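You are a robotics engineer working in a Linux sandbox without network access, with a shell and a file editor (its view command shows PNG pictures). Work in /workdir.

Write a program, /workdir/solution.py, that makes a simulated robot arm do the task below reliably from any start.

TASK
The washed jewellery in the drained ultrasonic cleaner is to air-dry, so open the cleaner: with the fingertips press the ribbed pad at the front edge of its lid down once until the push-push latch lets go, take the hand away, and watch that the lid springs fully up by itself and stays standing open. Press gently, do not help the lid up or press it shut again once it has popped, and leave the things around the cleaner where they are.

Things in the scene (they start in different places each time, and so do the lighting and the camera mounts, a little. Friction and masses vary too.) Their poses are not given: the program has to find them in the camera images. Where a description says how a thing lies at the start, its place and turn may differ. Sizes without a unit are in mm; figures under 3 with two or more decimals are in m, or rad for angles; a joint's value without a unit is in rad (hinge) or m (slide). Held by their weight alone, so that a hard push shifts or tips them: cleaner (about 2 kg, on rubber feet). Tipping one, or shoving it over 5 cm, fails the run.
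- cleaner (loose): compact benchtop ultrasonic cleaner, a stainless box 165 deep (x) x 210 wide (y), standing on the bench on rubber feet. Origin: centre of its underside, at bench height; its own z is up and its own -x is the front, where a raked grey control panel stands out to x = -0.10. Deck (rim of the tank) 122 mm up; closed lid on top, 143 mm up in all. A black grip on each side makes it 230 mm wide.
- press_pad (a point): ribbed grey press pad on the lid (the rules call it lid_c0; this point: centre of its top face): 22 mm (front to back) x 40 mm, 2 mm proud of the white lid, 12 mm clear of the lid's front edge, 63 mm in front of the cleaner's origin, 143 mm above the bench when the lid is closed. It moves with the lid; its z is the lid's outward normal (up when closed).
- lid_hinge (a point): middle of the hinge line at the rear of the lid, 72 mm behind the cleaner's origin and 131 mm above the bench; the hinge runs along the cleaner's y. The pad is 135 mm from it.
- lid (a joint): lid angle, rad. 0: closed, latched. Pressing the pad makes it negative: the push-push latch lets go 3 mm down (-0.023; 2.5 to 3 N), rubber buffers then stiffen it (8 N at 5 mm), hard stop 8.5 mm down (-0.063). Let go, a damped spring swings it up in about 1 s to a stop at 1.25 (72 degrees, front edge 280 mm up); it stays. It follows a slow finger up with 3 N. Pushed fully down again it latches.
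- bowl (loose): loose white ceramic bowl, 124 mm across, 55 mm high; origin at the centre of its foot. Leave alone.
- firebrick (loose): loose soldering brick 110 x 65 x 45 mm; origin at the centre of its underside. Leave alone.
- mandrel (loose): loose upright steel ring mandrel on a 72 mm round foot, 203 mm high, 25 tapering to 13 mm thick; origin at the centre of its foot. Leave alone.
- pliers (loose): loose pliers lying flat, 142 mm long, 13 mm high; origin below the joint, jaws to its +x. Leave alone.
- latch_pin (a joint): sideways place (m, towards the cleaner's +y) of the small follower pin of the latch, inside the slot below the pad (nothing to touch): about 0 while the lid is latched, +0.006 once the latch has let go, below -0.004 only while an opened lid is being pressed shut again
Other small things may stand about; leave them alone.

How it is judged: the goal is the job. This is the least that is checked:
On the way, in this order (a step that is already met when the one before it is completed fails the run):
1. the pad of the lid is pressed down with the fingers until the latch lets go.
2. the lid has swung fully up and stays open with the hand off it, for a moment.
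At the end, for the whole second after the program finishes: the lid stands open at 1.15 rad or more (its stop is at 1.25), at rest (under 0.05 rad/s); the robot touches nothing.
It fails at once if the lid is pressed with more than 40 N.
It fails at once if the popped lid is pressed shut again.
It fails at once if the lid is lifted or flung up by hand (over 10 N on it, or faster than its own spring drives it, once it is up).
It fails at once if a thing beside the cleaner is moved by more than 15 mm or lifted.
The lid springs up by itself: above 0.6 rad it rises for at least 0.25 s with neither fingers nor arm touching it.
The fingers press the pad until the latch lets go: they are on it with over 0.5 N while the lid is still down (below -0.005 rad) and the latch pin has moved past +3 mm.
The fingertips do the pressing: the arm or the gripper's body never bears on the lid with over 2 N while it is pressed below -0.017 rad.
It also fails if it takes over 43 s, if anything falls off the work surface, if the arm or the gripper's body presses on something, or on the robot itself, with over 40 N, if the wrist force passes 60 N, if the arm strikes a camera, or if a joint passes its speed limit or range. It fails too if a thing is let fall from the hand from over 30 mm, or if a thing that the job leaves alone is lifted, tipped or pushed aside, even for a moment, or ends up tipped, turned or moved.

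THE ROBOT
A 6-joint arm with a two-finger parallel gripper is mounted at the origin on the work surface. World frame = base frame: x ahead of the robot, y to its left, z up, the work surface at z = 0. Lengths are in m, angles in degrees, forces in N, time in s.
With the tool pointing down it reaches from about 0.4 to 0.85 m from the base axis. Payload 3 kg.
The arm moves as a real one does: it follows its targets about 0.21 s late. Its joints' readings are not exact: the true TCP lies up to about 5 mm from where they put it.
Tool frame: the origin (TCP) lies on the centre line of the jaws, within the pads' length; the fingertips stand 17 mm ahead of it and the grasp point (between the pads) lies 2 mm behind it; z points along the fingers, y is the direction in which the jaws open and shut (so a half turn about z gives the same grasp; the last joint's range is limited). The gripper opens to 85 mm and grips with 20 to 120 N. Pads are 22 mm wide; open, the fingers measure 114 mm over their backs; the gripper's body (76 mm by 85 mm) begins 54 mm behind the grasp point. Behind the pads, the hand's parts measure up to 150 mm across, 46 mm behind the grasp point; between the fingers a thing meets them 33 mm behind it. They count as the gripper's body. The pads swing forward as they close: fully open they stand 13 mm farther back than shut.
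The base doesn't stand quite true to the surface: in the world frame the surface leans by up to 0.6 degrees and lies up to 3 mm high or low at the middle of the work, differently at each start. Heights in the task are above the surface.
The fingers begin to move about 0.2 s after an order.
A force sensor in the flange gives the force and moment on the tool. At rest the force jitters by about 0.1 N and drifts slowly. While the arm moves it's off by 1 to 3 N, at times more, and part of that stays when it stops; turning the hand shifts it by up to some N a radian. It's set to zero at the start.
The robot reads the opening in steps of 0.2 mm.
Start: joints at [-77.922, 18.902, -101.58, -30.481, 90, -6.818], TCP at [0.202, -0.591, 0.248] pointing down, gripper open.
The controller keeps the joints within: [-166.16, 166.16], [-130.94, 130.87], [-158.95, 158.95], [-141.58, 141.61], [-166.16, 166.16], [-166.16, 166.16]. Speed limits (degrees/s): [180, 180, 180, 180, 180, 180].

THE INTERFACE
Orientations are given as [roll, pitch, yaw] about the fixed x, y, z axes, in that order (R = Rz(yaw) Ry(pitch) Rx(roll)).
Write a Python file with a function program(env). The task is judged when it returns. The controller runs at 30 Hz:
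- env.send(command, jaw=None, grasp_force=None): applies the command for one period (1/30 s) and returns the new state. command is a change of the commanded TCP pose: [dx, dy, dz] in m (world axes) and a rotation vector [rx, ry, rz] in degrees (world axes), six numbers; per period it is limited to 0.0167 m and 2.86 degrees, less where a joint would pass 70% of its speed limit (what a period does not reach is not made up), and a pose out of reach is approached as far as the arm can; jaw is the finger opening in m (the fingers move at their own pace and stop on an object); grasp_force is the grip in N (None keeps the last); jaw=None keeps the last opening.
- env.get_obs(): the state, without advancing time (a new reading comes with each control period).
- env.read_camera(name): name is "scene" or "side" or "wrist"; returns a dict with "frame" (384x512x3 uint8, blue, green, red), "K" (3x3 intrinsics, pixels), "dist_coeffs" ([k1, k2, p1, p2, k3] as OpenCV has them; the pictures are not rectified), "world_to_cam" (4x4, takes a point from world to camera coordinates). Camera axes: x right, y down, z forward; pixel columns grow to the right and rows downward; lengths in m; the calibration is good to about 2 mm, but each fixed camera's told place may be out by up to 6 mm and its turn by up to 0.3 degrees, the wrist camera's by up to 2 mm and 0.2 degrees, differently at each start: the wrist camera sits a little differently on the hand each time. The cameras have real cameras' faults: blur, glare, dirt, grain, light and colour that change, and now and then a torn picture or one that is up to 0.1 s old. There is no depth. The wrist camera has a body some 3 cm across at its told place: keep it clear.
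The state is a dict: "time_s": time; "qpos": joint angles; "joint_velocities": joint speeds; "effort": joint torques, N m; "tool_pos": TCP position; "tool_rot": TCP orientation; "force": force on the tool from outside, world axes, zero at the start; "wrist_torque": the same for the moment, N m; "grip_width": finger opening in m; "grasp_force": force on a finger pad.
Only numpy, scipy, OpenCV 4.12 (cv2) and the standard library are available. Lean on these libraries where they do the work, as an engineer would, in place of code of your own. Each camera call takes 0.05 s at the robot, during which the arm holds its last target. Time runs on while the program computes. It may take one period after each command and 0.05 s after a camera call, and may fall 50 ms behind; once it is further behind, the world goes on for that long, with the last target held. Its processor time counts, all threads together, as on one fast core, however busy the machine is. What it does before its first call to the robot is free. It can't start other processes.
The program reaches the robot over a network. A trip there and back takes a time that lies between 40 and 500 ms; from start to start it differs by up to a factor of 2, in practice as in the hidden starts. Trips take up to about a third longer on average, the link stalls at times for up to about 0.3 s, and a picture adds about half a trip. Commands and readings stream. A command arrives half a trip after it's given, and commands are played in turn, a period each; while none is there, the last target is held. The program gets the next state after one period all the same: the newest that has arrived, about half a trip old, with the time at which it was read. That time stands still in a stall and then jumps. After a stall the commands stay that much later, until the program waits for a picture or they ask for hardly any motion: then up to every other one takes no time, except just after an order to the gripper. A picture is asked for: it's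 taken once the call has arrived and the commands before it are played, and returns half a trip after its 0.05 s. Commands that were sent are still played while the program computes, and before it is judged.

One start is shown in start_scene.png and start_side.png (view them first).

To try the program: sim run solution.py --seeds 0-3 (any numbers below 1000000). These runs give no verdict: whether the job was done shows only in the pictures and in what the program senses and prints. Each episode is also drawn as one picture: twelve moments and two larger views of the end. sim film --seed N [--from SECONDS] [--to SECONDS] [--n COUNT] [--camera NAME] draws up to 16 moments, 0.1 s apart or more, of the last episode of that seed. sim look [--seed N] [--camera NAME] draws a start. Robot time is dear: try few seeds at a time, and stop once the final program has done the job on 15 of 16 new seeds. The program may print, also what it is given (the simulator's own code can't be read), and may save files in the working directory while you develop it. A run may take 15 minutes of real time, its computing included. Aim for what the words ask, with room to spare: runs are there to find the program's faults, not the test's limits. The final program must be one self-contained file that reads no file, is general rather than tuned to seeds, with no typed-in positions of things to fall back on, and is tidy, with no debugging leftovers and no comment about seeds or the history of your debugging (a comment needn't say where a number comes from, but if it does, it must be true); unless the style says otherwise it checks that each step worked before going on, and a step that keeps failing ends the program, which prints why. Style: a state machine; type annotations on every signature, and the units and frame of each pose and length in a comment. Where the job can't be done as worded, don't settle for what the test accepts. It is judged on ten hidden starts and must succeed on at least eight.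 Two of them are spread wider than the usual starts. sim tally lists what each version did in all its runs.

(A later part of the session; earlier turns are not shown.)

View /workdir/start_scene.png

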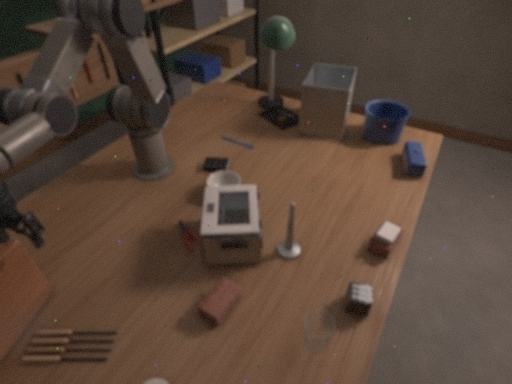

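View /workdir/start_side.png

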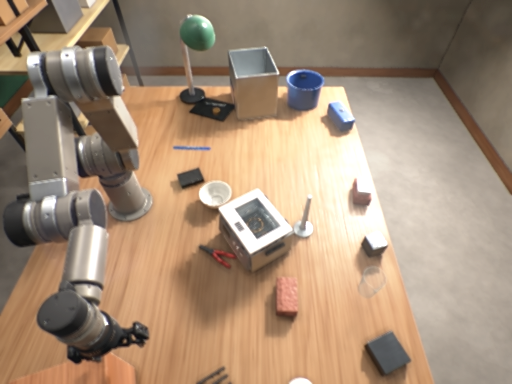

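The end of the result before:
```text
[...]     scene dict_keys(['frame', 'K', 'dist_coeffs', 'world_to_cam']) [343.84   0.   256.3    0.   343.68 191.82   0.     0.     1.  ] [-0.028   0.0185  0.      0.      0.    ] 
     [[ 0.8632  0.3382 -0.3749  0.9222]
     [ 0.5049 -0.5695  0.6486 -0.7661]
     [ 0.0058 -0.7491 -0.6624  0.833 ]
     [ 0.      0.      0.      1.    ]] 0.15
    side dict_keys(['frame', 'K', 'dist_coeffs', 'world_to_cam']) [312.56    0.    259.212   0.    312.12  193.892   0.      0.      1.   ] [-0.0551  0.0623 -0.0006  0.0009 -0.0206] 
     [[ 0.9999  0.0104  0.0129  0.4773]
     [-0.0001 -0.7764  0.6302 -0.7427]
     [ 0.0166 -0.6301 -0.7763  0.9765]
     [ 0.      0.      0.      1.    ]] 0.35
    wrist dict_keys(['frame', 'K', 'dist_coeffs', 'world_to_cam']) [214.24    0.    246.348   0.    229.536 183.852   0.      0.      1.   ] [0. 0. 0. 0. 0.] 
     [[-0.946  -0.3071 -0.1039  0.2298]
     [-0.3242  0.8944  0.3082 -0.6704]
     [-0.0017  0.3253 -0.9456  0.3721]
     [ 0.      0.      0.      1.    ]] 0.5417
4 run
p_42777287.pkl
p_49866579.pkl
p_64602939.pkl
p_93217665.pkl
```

```bash
cd /workdir; cat > rect.py <<'E'
import numpy as np, cv2, pickle, glob
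def rect(c,x0,y0,w,h,res,z):
    X,Y=np.meshgrid(x0+np.arange(w)*res,y0+np.arange(h)*res)
    P=np.stack([X,Y,np.full_like(X,z)],-1).reshape(-1,3)
    T=np.array(c['world_to_cam'])
    uv=cv2.projectPoints(P,cv2.Rodrigues(T[:3,:3])[0],T[:3,3],np.array(c['K']),np.array(c['dist_coeffs']))[0].reshape(h,w,2).astype('f')
    return cv2.remap(c['frame'],uv,None,cv2.INTER_CUBIC)
if __name__=='__main__':
    cols=[]
    for f in sorted(glob.glob('data/p_*')):
        d=pickle.load(open(f,'rb'))
        cols.append(np.vstack([rect(d[n],.2,-.4,400,400,.002,.141) for n in('scene','side')]))
    cv2.imwrite('m.png',np.hstack(cols))
E
python3 rect.py
```

View /workdir/m.png

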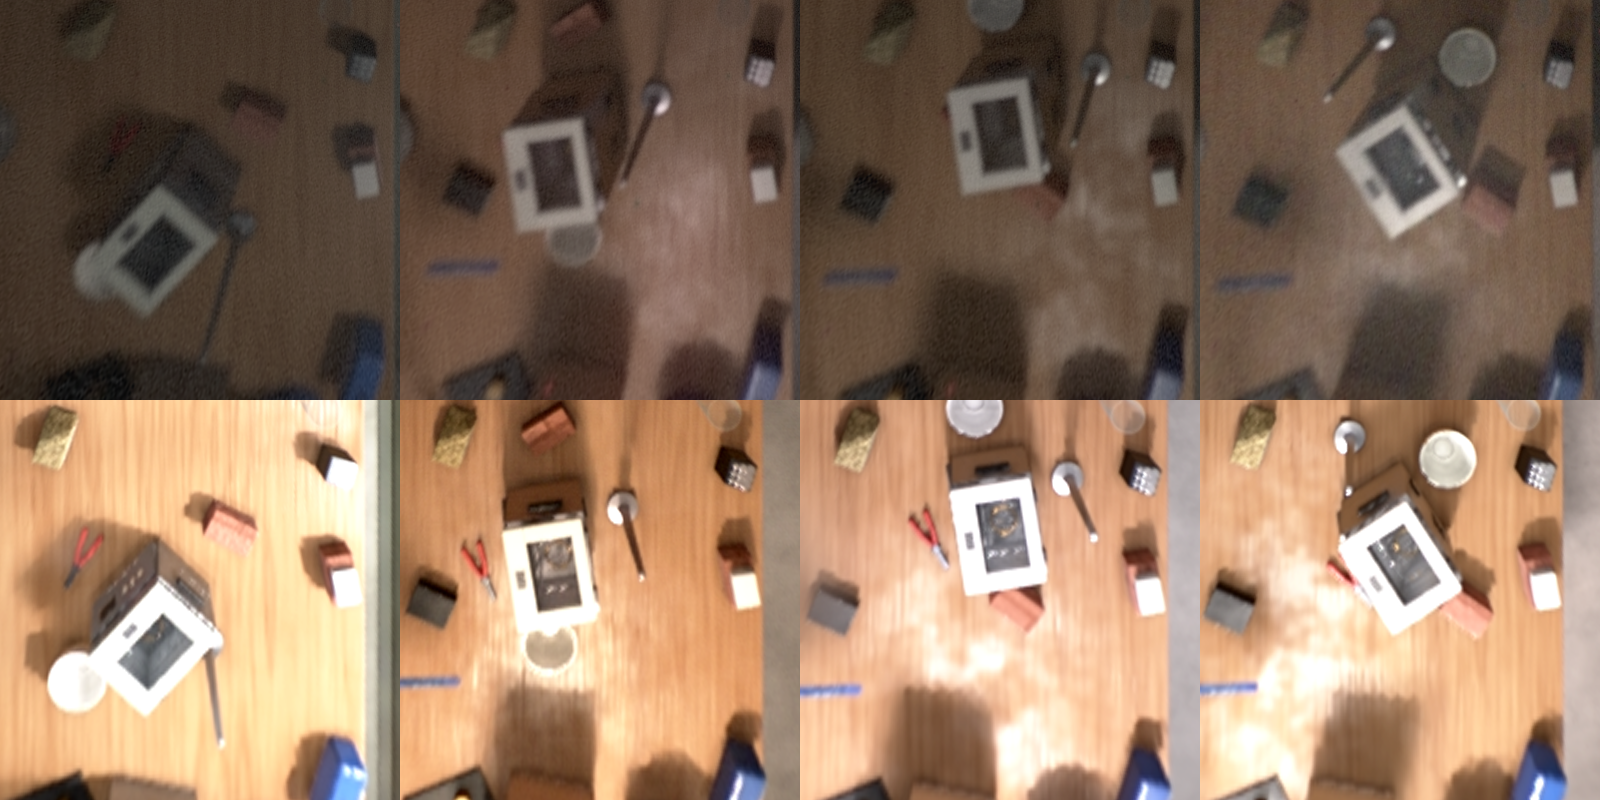

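```bash
cd /workdir; cat > probe2.py <<'E'
import numpy as np, cv2, pickle, time
from scipy.spatial.transform import Rotation as Rot
def rect(c,x0,y0,w,h,res,z):
    X,Y=np.meshgrid(x0+np.arange(w)*res,y0+np.arange(h)*res)
    P=np.stack([X,Y,np.full_like(X,z)],-1).reshape(-1,3)
    T=np.array(c['world_to_cam'])
    uv=cv2.projectPoints(P,cv2.Rodrigues(T[:3,:3])[0],T[:3,3],np.array(c['K']),np.array(c['dist_coeffs']))[0].reshape(h,w,2).astype('f')
    return cv2.remap(c['frame'].min(2).astype('f'),uv,None,cv2.INTER_LINEAR)
def tmpl(yaw,res):
    g=np.arange(-35,36)*res;X,Y=np.meshgrid(g,g)
    x=np.cos(yaw)*X+np.sin(yaw)*Y;y=-np.sin(yaw)*X+np.cos(yaw)*Y
    b=lambda a,c,h:np.clip(np.minimum(np.minimum(x-a,c-x),h-abs(y))/res+.5,0,1)
    return (b(-.086,.076,.105)-b(-.034,.054,.07)-.7*b(-.074,-.052,.02)).astype('f'),(b(-.094,.084,.113)>.5).astype('f')
def program(env):
    np.set_printoptions(precision=4,suppress=True)
    D={'log':[],'pics':{}}
    def snap(k,ns=('scene','side','wrist')):
        D['pics'][k]={n:env.read_camera(n) for n in ns}; return D['pics'][k]
    cs=snap('start',('scene','side'))
    ims=[rect(c,.15,-.6,225,300,.004,.141) for c in cs.values()]
    best=[]
    for yaw in np.radians(np.arange(-180,180,5)):
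        t,m=tmpl(yaw,.004)
        s=sum(np.nan_to_num(cv2.matchTemplate(i,t,cv2.TM_CCOEFF_NORMED,mask=m),posinf=0,neginf=0) for i in ims)/2
        _,v,_,l=cv2.minMaxLoc(s);best.append((v,.15+(l[0]+35)*.004,-.6+(l[1]+35)*.004,yaw))
    v,x,y,yaw=max(best);print(v,x,y,np.degrees(yaw),env.get_obs()['time_s']);D['coarse']=(x,y,yaw)
    o=env.get_obs();P=[np.array(o['tool_pos']),Rot.from_euler('xyz',o['tool_rot'],degrees=True)]
    def step(p,R,tag):
        o=env.send(np.r_[p-P[0],(R*P[1].inv()).as_rotvec(degrees=True)],jaw=0.,grasp_force=40);P[:]=p,R
        D['log'].append((tag,p,o));return o
    def move(p,R,T,tag):
        p0,R0=P;rv=(R*R0.inv()).as_rotvec();n=int(T*30)
        for i in range(1,n+1):
            s=(1-np.cos(np.pi*i/n))/2;o=step(p0+s*(p-p0),Rot.from_rotvec(s*rv)*R0,tag)
        return o
    hold=lambda T,tag:move(P[0],P[1],T,tag)
    R=Rot.from_euler('xyz',[np.pi,0,yaw]);ex=np.array([np.cos(yaw),np.sin(yaw),0]);ez=np.array([0,0,1.])
    pad=np.array([x,y,.143])-.063*ex
    move(P[0]+.1*ez,P[1],.7,'up')
    move(pad+.18*ez,R,3,'go');hold(1,'h');snap('look1')
    move(pad+.11*ez-.03*ex,R,1,'go');hold(1,'h');snap('look2',('wrist',))
    move(pad+.032*ez,R,1.2,'go');hold(1,'h');snap('hover');o=hold(.5,'tare')
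    f0=o['force'][2]
    for i in range(300):
        o=step(P[0]-.0001*ez,R,'press')
        if o['force'][2]-f0>4.0:break
    hold(1,'dwell')
    move(P[0]+.10*ez-.07*ex,R,.5,'away');hold(2,'h');snap('after')
    move(P[0]-.0*ex,Rot.from_rotvec(-.5*np.cross(ez,ex))*R,1,'tilt');hold(1,'h');snap('tilt')
    pickle.dump(D,open(f'data/q_{int(x*1000)}_{int(y*1000)}.pkl','wb'))
E
sim run probe2.py --seeds 0-1; ls data pics
```

```text
seed 0: ran (25.84 s, 0.85 s of it while the program computed)
  peaks (forces smoothed over 0.04 s; joint_speed as a share of its limit): {'wrist_N': 9.87, 'joint_speed': 0.42}
  printed:
    0.803453803062439 0.598 -0.05999999999999994 -35.0 1.2833
seed 1: ran (26.49 s, 0.97 s of it while the program computed)
  peaks (forces smoothed over 0.04 s; joint_speed as a share of its limit): {'wrist_N': 9.66, 'joint_speed': 0.4}
  printed:
    0.8145577907562256 0.506 0.10000000000000009 45.0 1.375
seed 0 drawn, picture: /workdir/pics/film_6_0.png
seed 1 drawn, picture: /workdir/pics/film_6_1.png
2 run
data:
p_42777287.pkl
p_49866579.pkl
p_64602939.pkl
p_93217665.pkl
q_506_100.pkl
q_598_-59.pkl

pics:
film_6_0.png
film_6_1.png
look_1.png
look_2.png
look_3.png
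look_4.png
look_5.png
look_6.png
look_7.png
```

```bash
cd /workdir; cat > v.py <<'E'
import numpy as np, cv2, pickle, glob
np.set_printoptions(precision=2,suppress=True,linewidth=160)
rows=[]
for f in sorted(glob.glob('data/q_*')):
    D=pickle.load(open(f,'rb'));p=D['pics']
    rows.append(np.hstack([p[k]['wrist']['frame'] for k in('look1','look2','hover','after')]))
    rows.append(np.hstack([p['tilt']['wrist']['frame'],p['hover']['side']['frame'],p['after']['side']['frame'],p['after']['scene']['frame']]))
    L=D['log'];print(f)
    ip=[i for i,l in enumerate(L) if l[0]=='press']
    for i,(t,c,o) in enumerate(L):
        if (i<ip[-1]-60 and i%15==0) or (ip[-1]-60<=i<ip[-1]+75 and i%3==0): print(t,round(o['time_s'],2),round(c[2]*1e3,1),o['tool_pos']*1e3,o['force'],o['qpos'].round(),round(o['grip_width'],4))
cv2.imwrite('m.png',np.vstack(rows))
E
python3 v.py
```

View /workdir/m.png

View /workdir/pics/film_6_1.png

```text
data/q_506_100.pkl
up 1.4 248.3 [ 202.26 -591.14  247.73] [-0.12 -0.09  0.24] [ -78.   19. -102.  -30.   90.   -7.] 0.0853
up 1.9 334.4 [ 202.22 -591.01  267.61] [ 0.81  0.43 -0.14] [ -78.   17. -100.  -27.   90.   -7.] 0.0566
go 2.4 347.0 [ 202.2  -590.87  342.7 ] [ 0.24 -0.1   0.54] [-78.  13. -91. -14.  90.  -7.] 0.0
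go 2.9 343.3 [ 219.26 -547.53  346.72] [-0.27  0.54 -0.14] [-75.   8. -96. -14.  90. -12.] 0.0
go 3.4 337.5 [ 266.69 -432.03  343.08] [2.18 1.07 0.23] [ -67.   -5. -110.  -15.   90.  -24.] 0.0
go 3.9 331.1 [ 332.76 -273.99  338.96] [ 0.76  5.32 -0.97] [ -49.  -19. -122.  -13.   90.  -35.] 0.0
go 4.38 325.9 [ 393.19 -117.15  332.56] [1.37 9.23 1.41] [ -27.  -22. -125.  -13.   90.  -41.] 0.0
go 4.9 323.2 [438.9    7.02 324.24] [-0.37 10.24 -0.01] [  -9.  -16. -122.  -16.   90.  -45.] 0.0
h 5.39 323.0 [459.85  53.   323.39] [-1.24 10.12 -0.36] [  -3.  -12. -120.  -18.   90.  -47.] 0.0
h 5.89 323.0 [461.49  55.09 323.49] [-1.53 10.12 -0.08] [  -2.  -12. -120.  -18.   90.  -47.] 0.0
go 7.13 305.5 [462.2   55.32 324.22] [-1.73 10.64  0.55] [  -2.  -12. -120.  -18.   90.  -47.] 0.0
go 7.63 257.7 [451.73  46.52 289.4 ] [-0.77 10.46  0.41] [  -4.  -11. -126.  -25.   90.  -49.] 0.0
h 8.13 253.0 [441.09  35.21 255.38] [-0.51 10.92  0.39] [  -5.  -10. -132.  -32.   90.  -50.] 0.0
h 8.62 253.0 [440.42  34.14 253.62] [-0.5  10.34  0.59] [  -5.  -10. -132.  -32.   90.  -50.] 0.0
go 9.38 239.1 [440.61  34.12 253.02] [-1.22  9.87  0.8 ] [  -5.  -10. -132.  -33.   90.  -50.] 0.0
go 9.88 191.6 [448.81  39.66 224.15] [-0.91 10.34  0.98] [  -4.   -5. -135.  -40.   90.  -49.] 0.0
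h 10.38 175.0 [459.97  51.27 182.51] [-0.44 10.31  0.39] [  -3.    4. -137.  -51.   90.  -48.] 0.0
h 10.88 175.0 [461.62  55.25 175.67] [-0.63 10.35  0.23] [  -2.    6. -137.  -53.   90.  -47.] 0.0
tare 12.09 175.0 [461.61  55.36 175.58] [-0.3  10.06  0.35] [  -2.    6. -137.  -53.   90.  -47.] 0.0
press 12.59 174.6 [461.59  55.36 175.56] [-0.39 10.62  0.33] [  -2.    6. -137.  -53.   90.  -47.] 0.0
press 13.09 173.1 [461.43  55.38 174.42] [-0.43 10.52  0.23] [  -2.    6. -137.  -53.   90.  -47.] 0.0
press 13.6 171.6 [461.58  55.13 173.16] [-0.54 10.42  0.71] [  -2.    6. -137.  -53.   90.  -47.] 0.0
press 14.07 170.1 [461.58  55.13 171.75] [-0.62 11.    0.49] [  -2.    6. -137.  -54.   90.  -47.] 0.0
press 14.6 168.6 [461.59  55.13 170.18] [-0.74 10.79  0.16] [  -2.    7. -137.  -54.   90.  -47.] 0.0
press 15.09 167.1 [461.59  55.12 168.7 ] [-0.94 10.24  0.73] [  -2.    7. -138.  -55.   90.  -47.] 0.0
press 15.53 165.6 [461.59  55.12 167.37] [-0.84 10.44  0.15] [  -2.    7. -138.  -55.   90.  -47.] 0.0
press 16.08 164.1 [461.59  55.12 165.82] [-1.18 10.11  0.29] [  -2.    8. -138.  -55.   90.  -47.] 0.0
press 16.19 163.8 [461.58  55.13 165.49] [-1.11 10.16  0.48] [  -2.    8. -138.  -55.   90.  -47.] 0.0
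press 16.29 163.5 [461.61  55.37 165.21] [-1.05 10.59  0.59] [  -2.    8. -138.  -56.   90.  -47.] 0.0
press 16.39 163.2 [461.6   55.37 164.9 ] [-1.24 10.51  0.34] [  -2.    8. -138.  -56.   90.  -47.] 0.0
press 16.5 162.9 [461.59  55.38 164.56] [-1.14 10.27  0.43] [  -2.    8. -138.  -56.   90.  -47.] 0.0
press 16.58 162.6 [461.59  55.37 164.32] [-1.07 10.36  0.35] [  -2.    8. -138.  -56.   90.  -47.] 0.0
press 16.69 162.3 [461.6   55.37 163.99] [-1.03 10.27  0.91] [  -2.    8. -138.  -56.   90.  -47.] 0.0
press 16.79 162.0 [461.6   55.38 163.71] [-1.87 10.31  1.58] [  -2.    8. -138.  -56.   90.  -47.] 0.0
press 16.89 161.7 [461.63  55.36 163.45] [-2.35  9.95  2.58] [  -2.    8. -138.  -56.   90.  -47.] 0.0
press 16.98 161.4 [461.63  55.37 163.19] [-3.18  9.19  3.21] [  -2.    8. -138.  -56.   90.  -47.] 0.0
press 17.08 161.1 [461.59  55.36 162.84] [-3.27  8.73  3.11] [  -2.    8. -138.  -56.   90.  -47.] 0.0
press 17.18 160.8 [461.6   55.36 162.54] [-3.57  8.96  3.11] [  -2.    8. -138.  -56.   90.  -47.] 0.0
press 17.29 160.5 [461.59  55.35 162.2 ] [-3.24  8.52  2.99] [  -2.    8. -138.  -56.   90.  -47.] -0.0
press 17.39 160.2 [461.59  55.34 161.89] [-3.1   8.28  2.85] [  -2.    8. -138.  -56.   90.  -47.] -0.0
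press 17.49 159.9 [461.6   55.35 161.61] [-2.72  8.67  2.98] [  -2.    8. -138.  -56.   90.  -47.] -0.0
press 17.58 159.6 [461.6   55.34 161.33] [-2.89  8.61  2.99] [  -2.    8. -138.  -57.   90.  -47.] -0.0
press 17.69 159.3 [461.6   55.34 161.  ] [-3.03  9.04  2.58] [  -2.    8. -138.  -57.   90.  -47.] -0.0
press 17.79 159.0 [461.61  55.35 160.71] [-2.96  9.02  2.82] [  -2.    9. -138.  -57.   90.  -47.] -0.0
press 17.89 158.7 [461.6   55.35 160.41] [-3.23  8.96  3.47] [  -2.    9. -138.  -57.   90.  -47.] -0.0
press 17.98 158.4 [461.6   55.35 160.13] [-3.36  8.87  2.95] [  -2.    9. -138.  -57.   90.  -47.] -0.0
press 18.09 158.1 [461.6   55.34 159.8 ] [-3.43  8.08  3.77] [  -2.    9. -138.  -57.   90.  -47.] -0.0
press 18.19 157.8 [461.61  55.32 159.52] [-4.24  7.95  4.77] [  -2.    9. -138.  -57.   90.  -47.] -0.0
dwell 18.28 157.8 [461.62  55.32 159.27] [-4.83  7.85  5.74] [  -2.    9. -138.  -57.   90.  -47.] -0.0
dwell 18.39 157.8 [461.63  55.31 158.95] [-5.35  7.62  5.91] [  -2.    9. -138.  -57.   90.  -47.] -0.0
dwell 18.49 157.8 [461.63  55.3  158.7 ] [-6.67  7.77  7.09] [  -2.    9. -138.  -57.   90.  -47.] -0.0
dwell 18.59 157.8 [461.63  55.28 158.55] [-6.89  7.76  7.23] [  -2.    9. -138.  -57.   90.  -47.] -0.0
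dwell 18.7 157.8 [461.64  55.28 158.5 ] [-6.77  7.79  7.51] [  -2.    9. -138.  -57.   90.  -47.] -0.0
dwell 18.79 157.8 [461.65  55.27 158.49] [-7.08  7.4   7.39] [  -2.    9. -138.  -57.   90.  -47.] -0.0
dwell 18.88 157.8 [461.64  55.27 158.47] [-7.24  7.44  7.4 ] [  -2.    9. -138.  -57.   90.  -47.] -0.0
dwell 18.98 157.8 [461.65  55.27 158.47] [-7.05  7.43  7.32] [  -2.    9. -138.  -57.   90.  -47.] -0.0
dwell 19.09 157.8 [461.64  55.28 158.47] [-7.    7.39  7.6 ] [  -2.    9. -138.  -57.   90.  -47.] -0.0
dwell 19.2 157.8 [461.64  55.27 158.46] [-7.03  7.49  7.64] [  -2.    9. -138.  -57.   90.  -47.] -0.0
away 19.29 167.3 [461.65  55.26 158.47] [-6.9   7.58  7.36] [  -2.    9. -138.  -57.   90.  -47.] -0.0
away 19.39 192.3 [461.64  55.27 158.44] [-6.95  7.49  7.39] [  -2.    9. -138.  -57.   90.  -47.] -0.0
away 19.48 223.3 [461.64  55.26 158.68] [-5.83  7.31  4.79] [  -2.    9. -138.  -57.   90.  -47.] -0.0
away 19.59 248.3 [457.54  53.3  166.84] [-0.17 11.24 -1.13] [  -3.    7. -138.  -55.   90.  -48.] 0.0
away 19.69 257.8 [448.39  44.44 184.91] [-0.97 10.28  0.02] [  -4.    2. -138.  -50.   90.  -49.] 0.0
h 19.79 257.8 [434.43  32.32 206.67] [ 0.63  9.14 -0.62] [  -6.   -4. -138.  -43.   90.  -51.] 0.0
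h 19.88 257.8 [424.54  21.99 227.46] [-0.6  10.1   0.97] [  -7.  -10. -137.  -37.   90.  -52.] 0.0
h 19.99 257.8 [416.65  14.69 242.53] [-1.41  9.84  0.29] [  -8.  -13. -137.  -33.   90.  -53.] 0.0
h 20.09 257.8 [413.    11.64 248.57] [-0.98 10.98 -0.89] [  -9.  -15. -136.  -31.   90.  -54.] 0.0
h 20.19 257.8 [411.93   9.42 252.63] [-1.13 10.96  0.2 ] [  -9.  -15. -136.  -30.   90.  -54.] 0.0
h 20.28 257.8 [411.81   7.98 255.04] [-1.08 10.79 -0.45] [  -9.  -16. -136.  -30.   90.  -54.] 0.0
h 20.4 257.8 [411.87   6.85 256.71] [-0.97 10.54 -0.66] [  -9.  -16. -136.  -30.   90.  -54.] 0.0
h 20.48 257.8 [411.92   6.44 257.3 ] [-0.53 10.72 -0.73] [ -10.  -16. -136.  -30.   90.  -55.] 0.0
h 20.58 257.8 [412.     6.1  257.81] [-0.89 10.27 -0.19] [ -10.  -16. -136.  -30.   90.  -55.] 0.0
data/q_598_-59.pkl
up 1.3 248.3 [ 202.38 -591.1   247.73] [ 0.17 -0.13  0.01] [ -78.   19. -102.  -30.   90.   -7.] 0.0853
up 1.82 334.4 [ 202.35 -590.93  267.44] [-0.15  0.32 -1.78] [ -78.   17. -100.  -27.   90.   -7.] 0.0578
go 2.31 347.0 [ 202.36 -591.    342.23] [-0.12  0.6   0.3 ] [-78.  13. -91. -14.  90.  -7.] 0.0
go 2.81 343.3 [ 224.53 -554.08  346.68] [-0.64 -0.57 -0.42] [-75.   9. -95. -14.  90.  -6.] 0.0
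go 3.32 337.5 [ 287.75 -451.5   342.54] [-0.84 -2.26 -0.11] [ -65.   -1. -106.  -15.   90.   -3.] 0.0
go 3.82 331.1 [ 373.14 -311.8   336.38] [-1.33 -0.16 -0.16] [ -49.   -9. -115.  -16.   90.    5.] 0.0
go 4.31 325.9 [ 453.98 -171.54  329.36] [-4.59 -0.18 -1.3 ] [ -29.   -8. -116.  -17.   90.   15.] 0.0
go 4.82 323.2 [517.37 -65.31 325.09] [-5.19 -0.9  -0.69] [ -15.   -2. -111.  -19.   90.   22.] 0.0
h 5.32 323.0 [544.92 -25.5  323.48] [-5.7  -0.87 -0.89] [ -10.    2. -108.  -19.   90.   25.] 0.0
h 5.82 323.0 [546.4  -23.97 323.53] [-5.72 -0.83 -0.22] [ -10.    2. -107.  -19.   90.   25.] 0.0
go 7.03 305.5 [546.97 -24.32 324.22] [-5.65 -1.69 -0.69] [ -10.    2. -107.  -19.   90.   25.] 0.0
go 7.53 257.7 [535.31 -15.85 290.19] [-5.26 -0.25  0.15] [ -10.    2. -114.  -26.   90.   25.] 0.0
h 8.03 253.0 [522.67  -7.41 255.45] [-5.65 -0.77 -0.08] [  -9.    3. -120.  -33.   90.   26.] 0.0
h 8.52 253.0 [521.87  -7.01 253.63] [-5.83 -0.79  0.26] [  -9.    3. -120.  -34.   90.   26.] 0.0
go 9.27 239.1 [522.    -7.02 253.16] [-5.29 -0.62  0.94] [  -9.    4. -120.  -34.   90.   26.] 0.0
go 9.78 191.6 [530.43 -10.4  226.83] [-6.02 -0.51  0.45] [  -9.    8. -121.  -39.   90.   26.] 0.0
h 10.28 175.0 [543.66 -21.46 184.41] [-6.26 -1.36  0.09] [ -10.   15. -122.  -47.   90.   25.] 0.0
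h 10.78 175.0 [546.4  -24.16 175.7 ] [-5.82 -0.35  0.42] [ -10.   16. -122.  -49.   90.   25.] 0.0
tare 12.01 175.0 [546.44 -23.96 175.56] [-6.06 -0.77 -0.04] [ -10.   16. -122.  -49.   90.   25.] 0.0
press 12.52 174.6 [546.45 -23.96 175.58] [-5.95 -0.52 -0.12] [ -10.   16. -122.  -49.   90.   25.] 0.0
press 13.02 173.1 [546.27 -23.93 174.42] [-5.35 -0.81  0.11] [ -10.   17. -122.  -49.   90.   25.] 0.0
press 13.51 171.6 [546.42 -23.96 173.18] [-6.18 -0.47  0.38] [ -10.   17. -123.  -49.   90.   25.] 0.0
press 14.0 170.1 [546.43 -23.95 171.73] [-5.88 -0.28  0.5 ] [ -10.   17. -123.  -50.   90.   25.] 0.0
press 14.51 168.6 [546.45 -23.97 170.22] [-5.88 -0.39  0.7 ] [ -10.   17. -123.  -50.   90.   25.] 0.0
press 15.01 167.1 [546.44 -23.96 168.7 ] [-6.13 -0.68  0.26] [ -10.   17. -123.  -50.   90.   25.] 0.0
press 15.3 166.2 [546.45 -23.96 167.85] [-5.75 -0.9   0.24] [ -10.   18. -123.  -51.   90.   25.] 0.0
press 15.42 165.9 [546.44 -23.96 167.48] [-6.49 -1.01  0.31] [ -10.   18. -123.  -51.   90.   25.] 0.0
press 15.49 165.6 [546.45 -23.96 167.27] [-6.07 -0.87  0.13] [ -10.   18. -123.  -51.   90.   25.] 0.0
press 15.61 165.3 [546.44 -23.95 166.92] [-5.98 -1.04  0.11] [ -10.   18. -123.  -51.   90.   25.] 0.0
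press 15.72 165.0 [546.45 -23.96 166.6 ] [-5.31 -0.58  0.28] [ -10.   18. -123.  -51.   90.   25.] 0.0
press 15.81 164.7 [546.46 -23.95 166.36] [-6.62 -0.59  1.58] [ -10.   18. -123.  -51.   90.   25.] 0.0
press 15.92 164.4 [546.48 -23.97 166.07] [-7.46  0.19  2.33] [ -10.   18. -123.  -51.   90.   25.] 0.0
press 16.02 164.1 [546.47 -23.96 165.75] [-7.65  0.59  2.57] [ -10.   18. -123.  -51.   90.   25.] 0.0
press 16.12 163.8 [546.47 -23.94 165.46] [-7.54  0.8   2.52] [ -10.   18. -123.  -51.   90.   25.] -0.0
press 16.22 163.5 [546.43 -23.94 165.09] [-7.76  0.83  2.74] [ -10.   18. -123.  -51.   90.   25.] -0.0
press 16.31 163.2 [546.44 -24.01 164.85] [-7.51  0.91  2.74] [ -10.   18. -123.  -51.   90.   25.] 0.0
press 16.4 162.9 [546.43 -23.99 164.56] [-7.93  1.13  2.59] [ -10.   18. -123.  -51.   90.   25.] 0.0
press 16.52 162.6 [546.41 -23.99 164.19] [-7.35  1.67  2.76] [ -10.   18. -123.  -51.   90.   25.] 0.0
press 16.6 162.3 [546.41 -23.99 163.96] [-7.27  1.28  2.72] [ -10.   18. -123.  -51.   90.   25.] 0.0
press 16.72 162.0 [546.41 -23.98 163.68] [-7.59  2.03  2.59] [ -10.   18. -123.  -51.   90.   25.] 0.0
press 16.82 161.7 [546.4  -23.99 163.42] [-7.13  1.48  2.14] [ -10.   18. -123.  -51.   90.   25.] 0.0
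press 16.91 161.4 [546.41 -23.99 163.17] [-6.85  1.06  2.29] [ -10.   18. -123.  -52.   90.   25.] 0.0
press 17.02 161.1 [546.41 -23.99 162.86] [-7.44  1.34  2.55] [ -10.   18. -123.  -52.   90.   25.] 0.0
press 17.12 160.8 [546.4  -23.99 162.55] [-7.58  1.53  3.01] [ -10.   18. -123.  -52.   90.   25.] 0.0
press 17.2 160.5 [546.41 -23.99 162.32] [-8.1   1.44  3.39] [ -10.   18. -123.  -52.   90.   25.] 0.0
press 17.32 160.2 [546.41 -23.99 161.99] [-8.84  1.84  4.01] [ -10.   18. -123.  -52.   90.   25.] 0.0
dwell 17.42 160.2 [546.43 -23.98 161.71] [-9.77  2.06  4.44] [ -10.   19. -123.  -52.   90.   25.] 0.0
dwell 17.5 160.2 [546.44 -23.98 161.49] [-10.51   2.09   5.36] [ -10.   19. -123.  -52.   90.   25.] 0.0
dwell 17.62 160.2 [546.44 -23.98 161.17] [-11.1    2.63   5.72] [ -10.   19. -123.  -52.   90.   25.] 0.0
dwell 17.72 160.2 [546.45 -23.98 160.99] [-11.99   3.47   6.15] [ -10.   19. -123.  -52.   90.   25.] 0.0
dwell 17.81 160.2 [546.43 -23.98 160.92] [-11.87   3.22   6.38] [ -10.   19. -123.  -52.   90.   25.] 0.0
dwell 17.91 160.2 [546.44 -23.99 160.88] [-12.08   3.16   6.51] [ -10.   19. -123.  -52.   90.   25.] 0.0
dwell 18.01 160.2 [546.45 -23.97 160.89] [-11.9    3.01   6.94] [ -10.   19. -123.  -52.   90.   25.] 0.0
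dwell 18.12 160.2 [546.45 -23.98 160.88] [-11.73   3.31   6.76] [ -10.   19. -123.  -52.   90.   25.] 0.0
dwell 18.22 160.2 [546.44 -23.98 160.88] [-11.77   3.1    6.76] [ -10.   19. -123.  -52.   90.   25.] 0.0
dwell 18.32 160.2 [546.45 -23.98 160.88] [-11.83   2.86   6.76] [ -10.   19. -123.  -52.   90.   25.] 0.0
away 18.41 169.7 [546.44 -23.98 160.87] [-11.81   3.1    6.76] [ -10.   19. -123.  -52.   90.   25.] 0.0
away 18.51 194.7 [546.44 -23.96 160.87] [-12.03   3.33   6.88] [ -10.   19. -123.  -52.   90.   25.] 0.0
away 18.62 225.7 [546.13 -23.93 160.81] [-4.76  1.82  3.82] [ -10.   19. -123.  -52.   90.   25.] -0.0
away 18.72 250.7 [541.58 -23.18 168.42] [-4.48 -0.83 -1.09] [ -10.   17. -124.  -51.   90.   25.] 0.0
away 18.81 260.2 [532.25 -18.35 185.08] [-4.1   0.96 -0.82] [ -10.   13. -124.  -48.   90.   25.] 0.0
h 18.92 260.2 [518.32  -8.02 212.53] [-4.84 -0.03 -0.14] [  -9.    8. -125.  -42.   90.   26.] 0.0
h 19.02 260.2 [505.56   1.35 235.1 ] [-5.76 -0.33 -0.16] [  -8.    3. -125.  -38.   90.   27.] 0.0
h 19.1 260.2 [497.83   6.3  246.27] [-6.19 -0.35  0.61] [  -8.    0. -125.  -35.   90.   27.] 0.0
h 19.22 260.2 [491.97  10.12 253.18] [-5.95 -0.19  0.57] [  -7.   -1. -125.  -33.   90.   28.] 0.0
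h 19.32 260.2 [489.59  12.55 255.87] [-6.02 -1.07 -0.69] [  -7.   -2. -125.  -33.   90.   28.] 0.0
h 19.41 260.2 [488.57  14.07 257.16] [-5.81 -0.87 -0.63] [  -7.   -2. -125.  -32.   90.   28.] 0.0
h 19.52 260.2 [487.98  15.16 257.92] [-5.35 -0.74  0.06] [  -7.   -2. -125.  -32.   90.   28.] 0.0
h 19.6 260.2 [488.08  15.61 258.64] [-5.04 -0.35 -0.5 ] [  -7.   -2. -125.  -32.   90.   28.] 0.0
h 19.72 260.2 [488.63  15.89 259.82] [-5.96 -0.71  0.22] [  -7.   -2. -125.  -32.   90.   28.] 0.0
```

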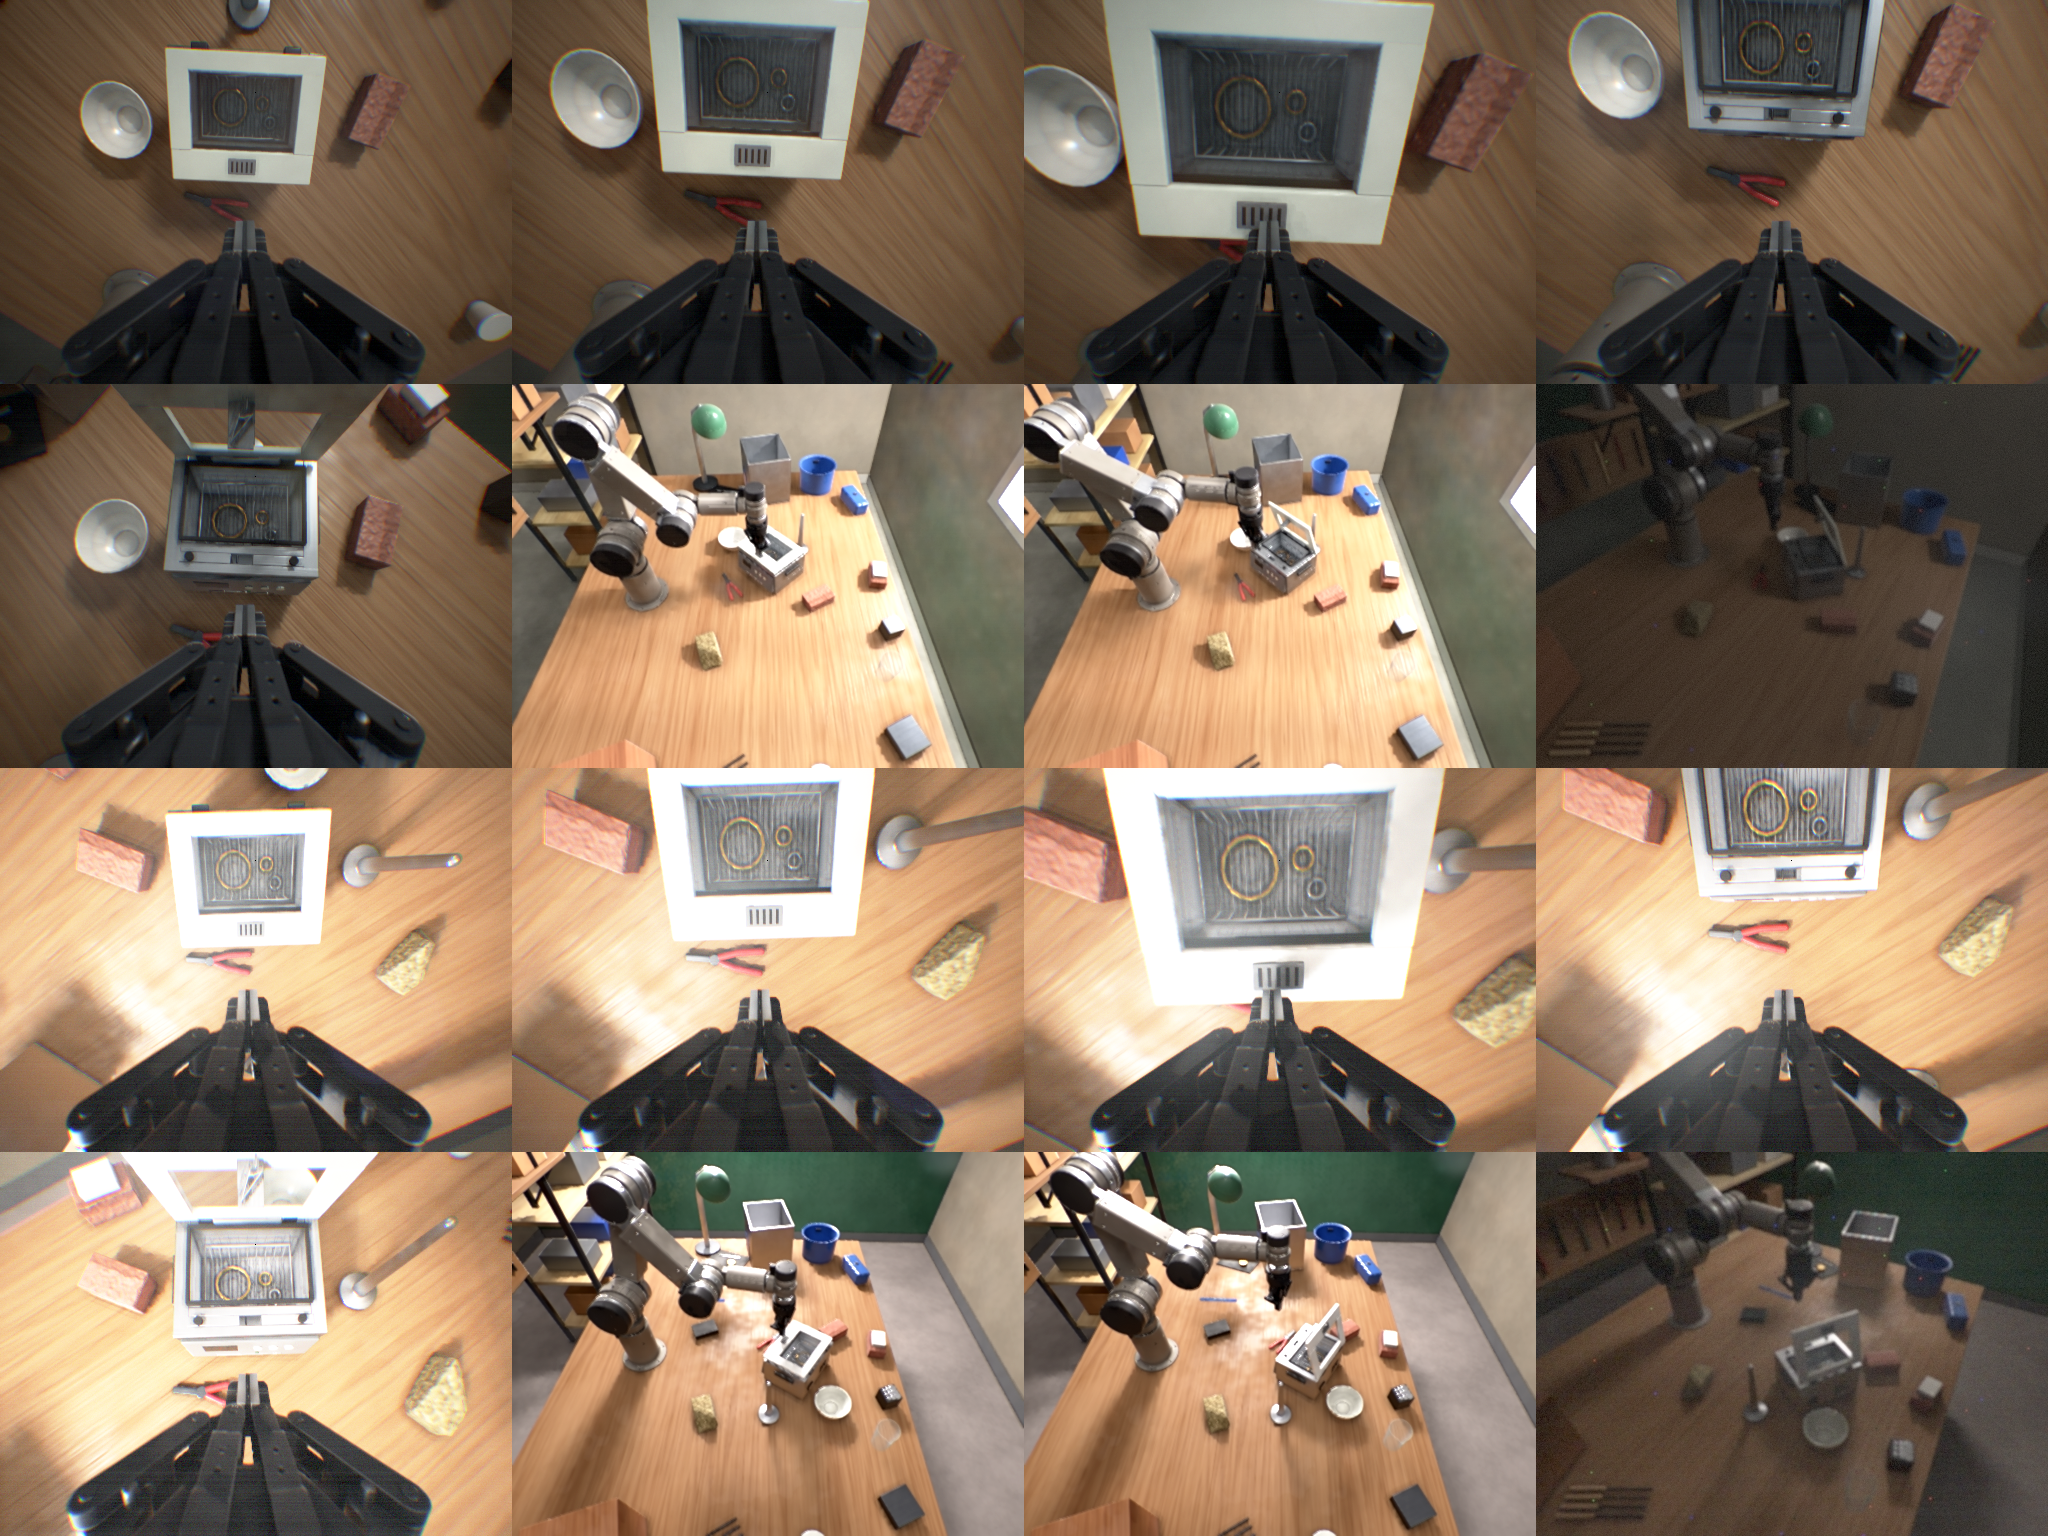

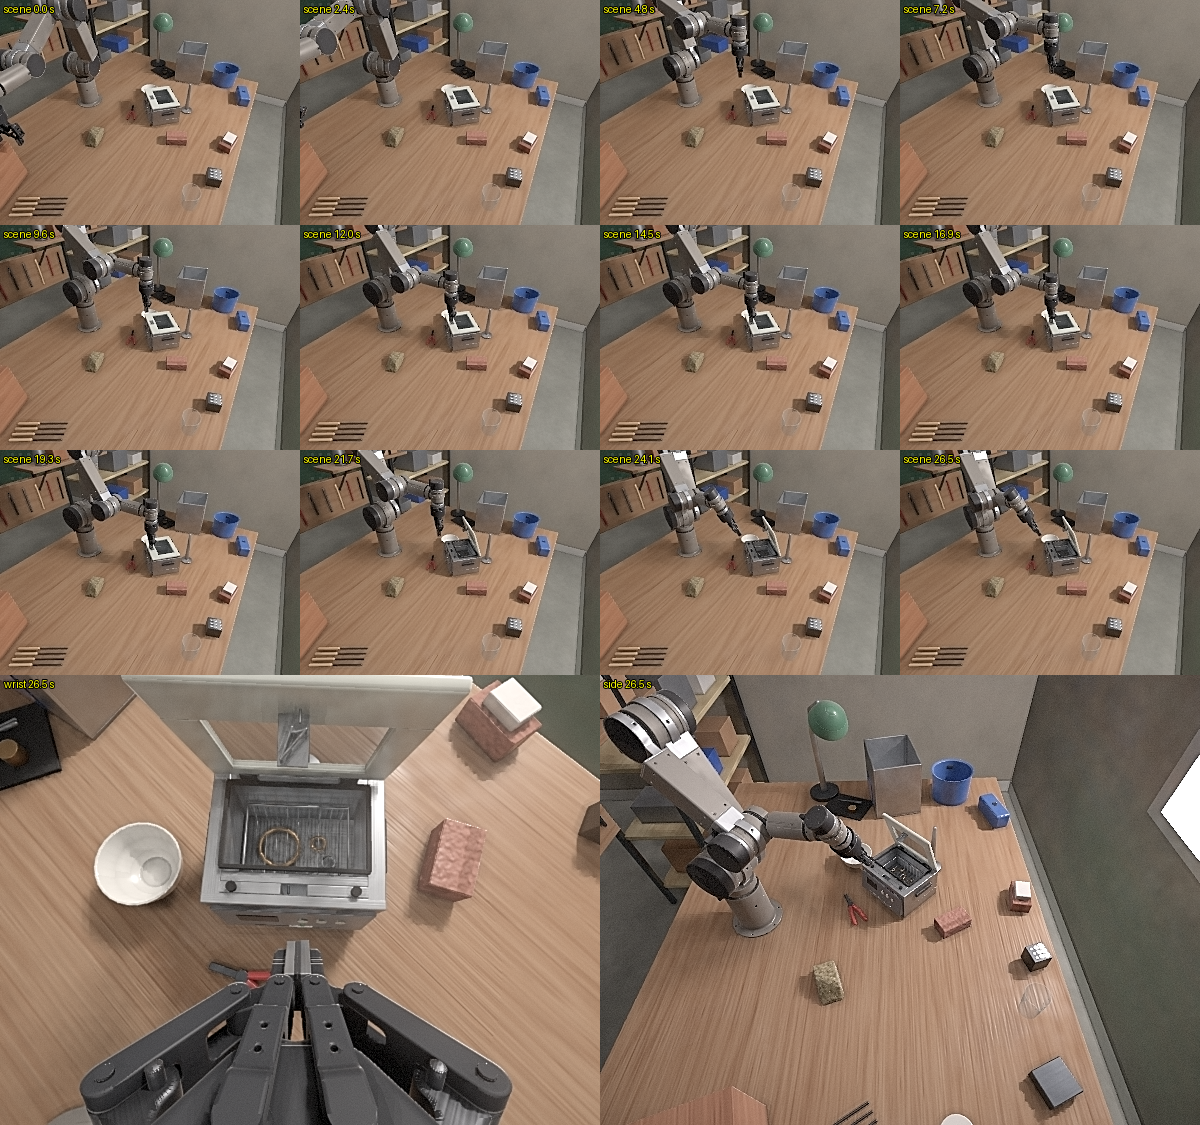

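```bash
cd /workdir; cat > cal.py <<'E'
import numpy as np, cv2, pickle, glob
from scipy.optimize import least_squares
from scipy.ndimage import map_coordinates, gaussian_filter1d
np.set_printoptions(precision=1,suppress=True,linewidth=160)
def proj(c,P):
    T=np.array(c['world_to_cam']);Q=P@T[:3,:3].T+T[:3,3];Q=Q@np.array(c['K']).T;return Q[:,:2]/Q[:,2:]
def box(a,b,h,z,s,n):
    t=np.linspace(.1,.9,n);o=np.ones(n)
    P=np.r_[np.c_[a*o,h*(2*t-1),z*o],np.c_[b*o,h*(2*t-1),z*o],np.c_[a+(b-a)*t,-h*o,z*o],np.c_[a+(b-a)*t,h*o,z*o]]
    return P,s*np.repeat([[-1,0,0],[1,0,0],[0,-1,0],[0,1,0]],n,0)
def model(p):
    x,y,z,yaw,fr,re,hw,wa,wb,wh,pw=p
    B=[box(fr,re,hw,0,1,14),box(wa,wb,wh,0,-1,10),box(-.074,-.052,pw,.001,-1,4)]
    R=cv2.Rodrigues(np.array([0,0,yaw]))[0]
    return np.vstack([b[0] for b in B])@R.T+[x,y,z],np.vstack([b[1] for b in B])@R.T
out=[]
for f in sorted(glob.glob('data/q_*')):
  D=pickle.load(open(f,'rb'));cs=[D['pics'][k]['wrist'] for k in('look1','look2','hover')]
  for ch in (0,1):
    x,y,yaw=D['coarse'];p=np.array([x,y,.143,yaw,-.086,.076,.105,-.034,.054,.07,.02])
    for r in(.009,.005,.003,.003):
        P,N=model(p);obs=[];s=np.arange(-r,r,.0002)
        for c in cs:
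            uv=proj(c,(P[:,None]+s[None,:,None]*N[:,None]).reshape(-1,3)).reshape(len(P),-1,2)
            g=gaussian_filter1d(map_coordinates(c['frame'][...,ch].astype('f'),[uv[...,1],uv[...,0]],order=1,mode='nearest'),4,order=1)
            k=g.argmin(1);n=uv[:,-1]-uv[:,0];n/=np.linalg.norm(n,axis=1)[:,None]
            obs.append((uv[np.arange(len(P)),k],n*(uv[...,1].min(1)>0)[:,None]))
        res=least_squares(lambda p:np.concatenate([((proj(c,model(p)[0])-u)*n).sum(1) for c,(u,n) in zip(cs,obs)]),p,loss='cauchy',f_scale=.7,x_scale=.001);p=res.x
    print(f,ch,p*1e3,np.median(abs(res.fun)))
E
python3 cal.py
```

```text
data/q_506_100.pkl 0 [505.8 106.  140.9 740.2 -84.8  76.1 102.7 -40.7  54.5  73.4  20.3] 0.23912518858071835
data/q_506_100.pkl 1 [506.  106.4 141.4 739.9 -85.   76.6 103.1 -40.7  54.8  73.7  20.4] 0.22716209149689198
data/q_598_-59.pkl 0 [ 598.8  -64.3  144.  -582.3  -84.8   64.8  103.   -31.6   51.2   72.3   16.9] 0.45020391797795467
data/q_598_-59.pkl 1 [ 602.9  -66.9  144.5 -581.7  -91.2   60.6  103.5  -35.9   47.3   72.5   15.1] 0.4101094661897868
```

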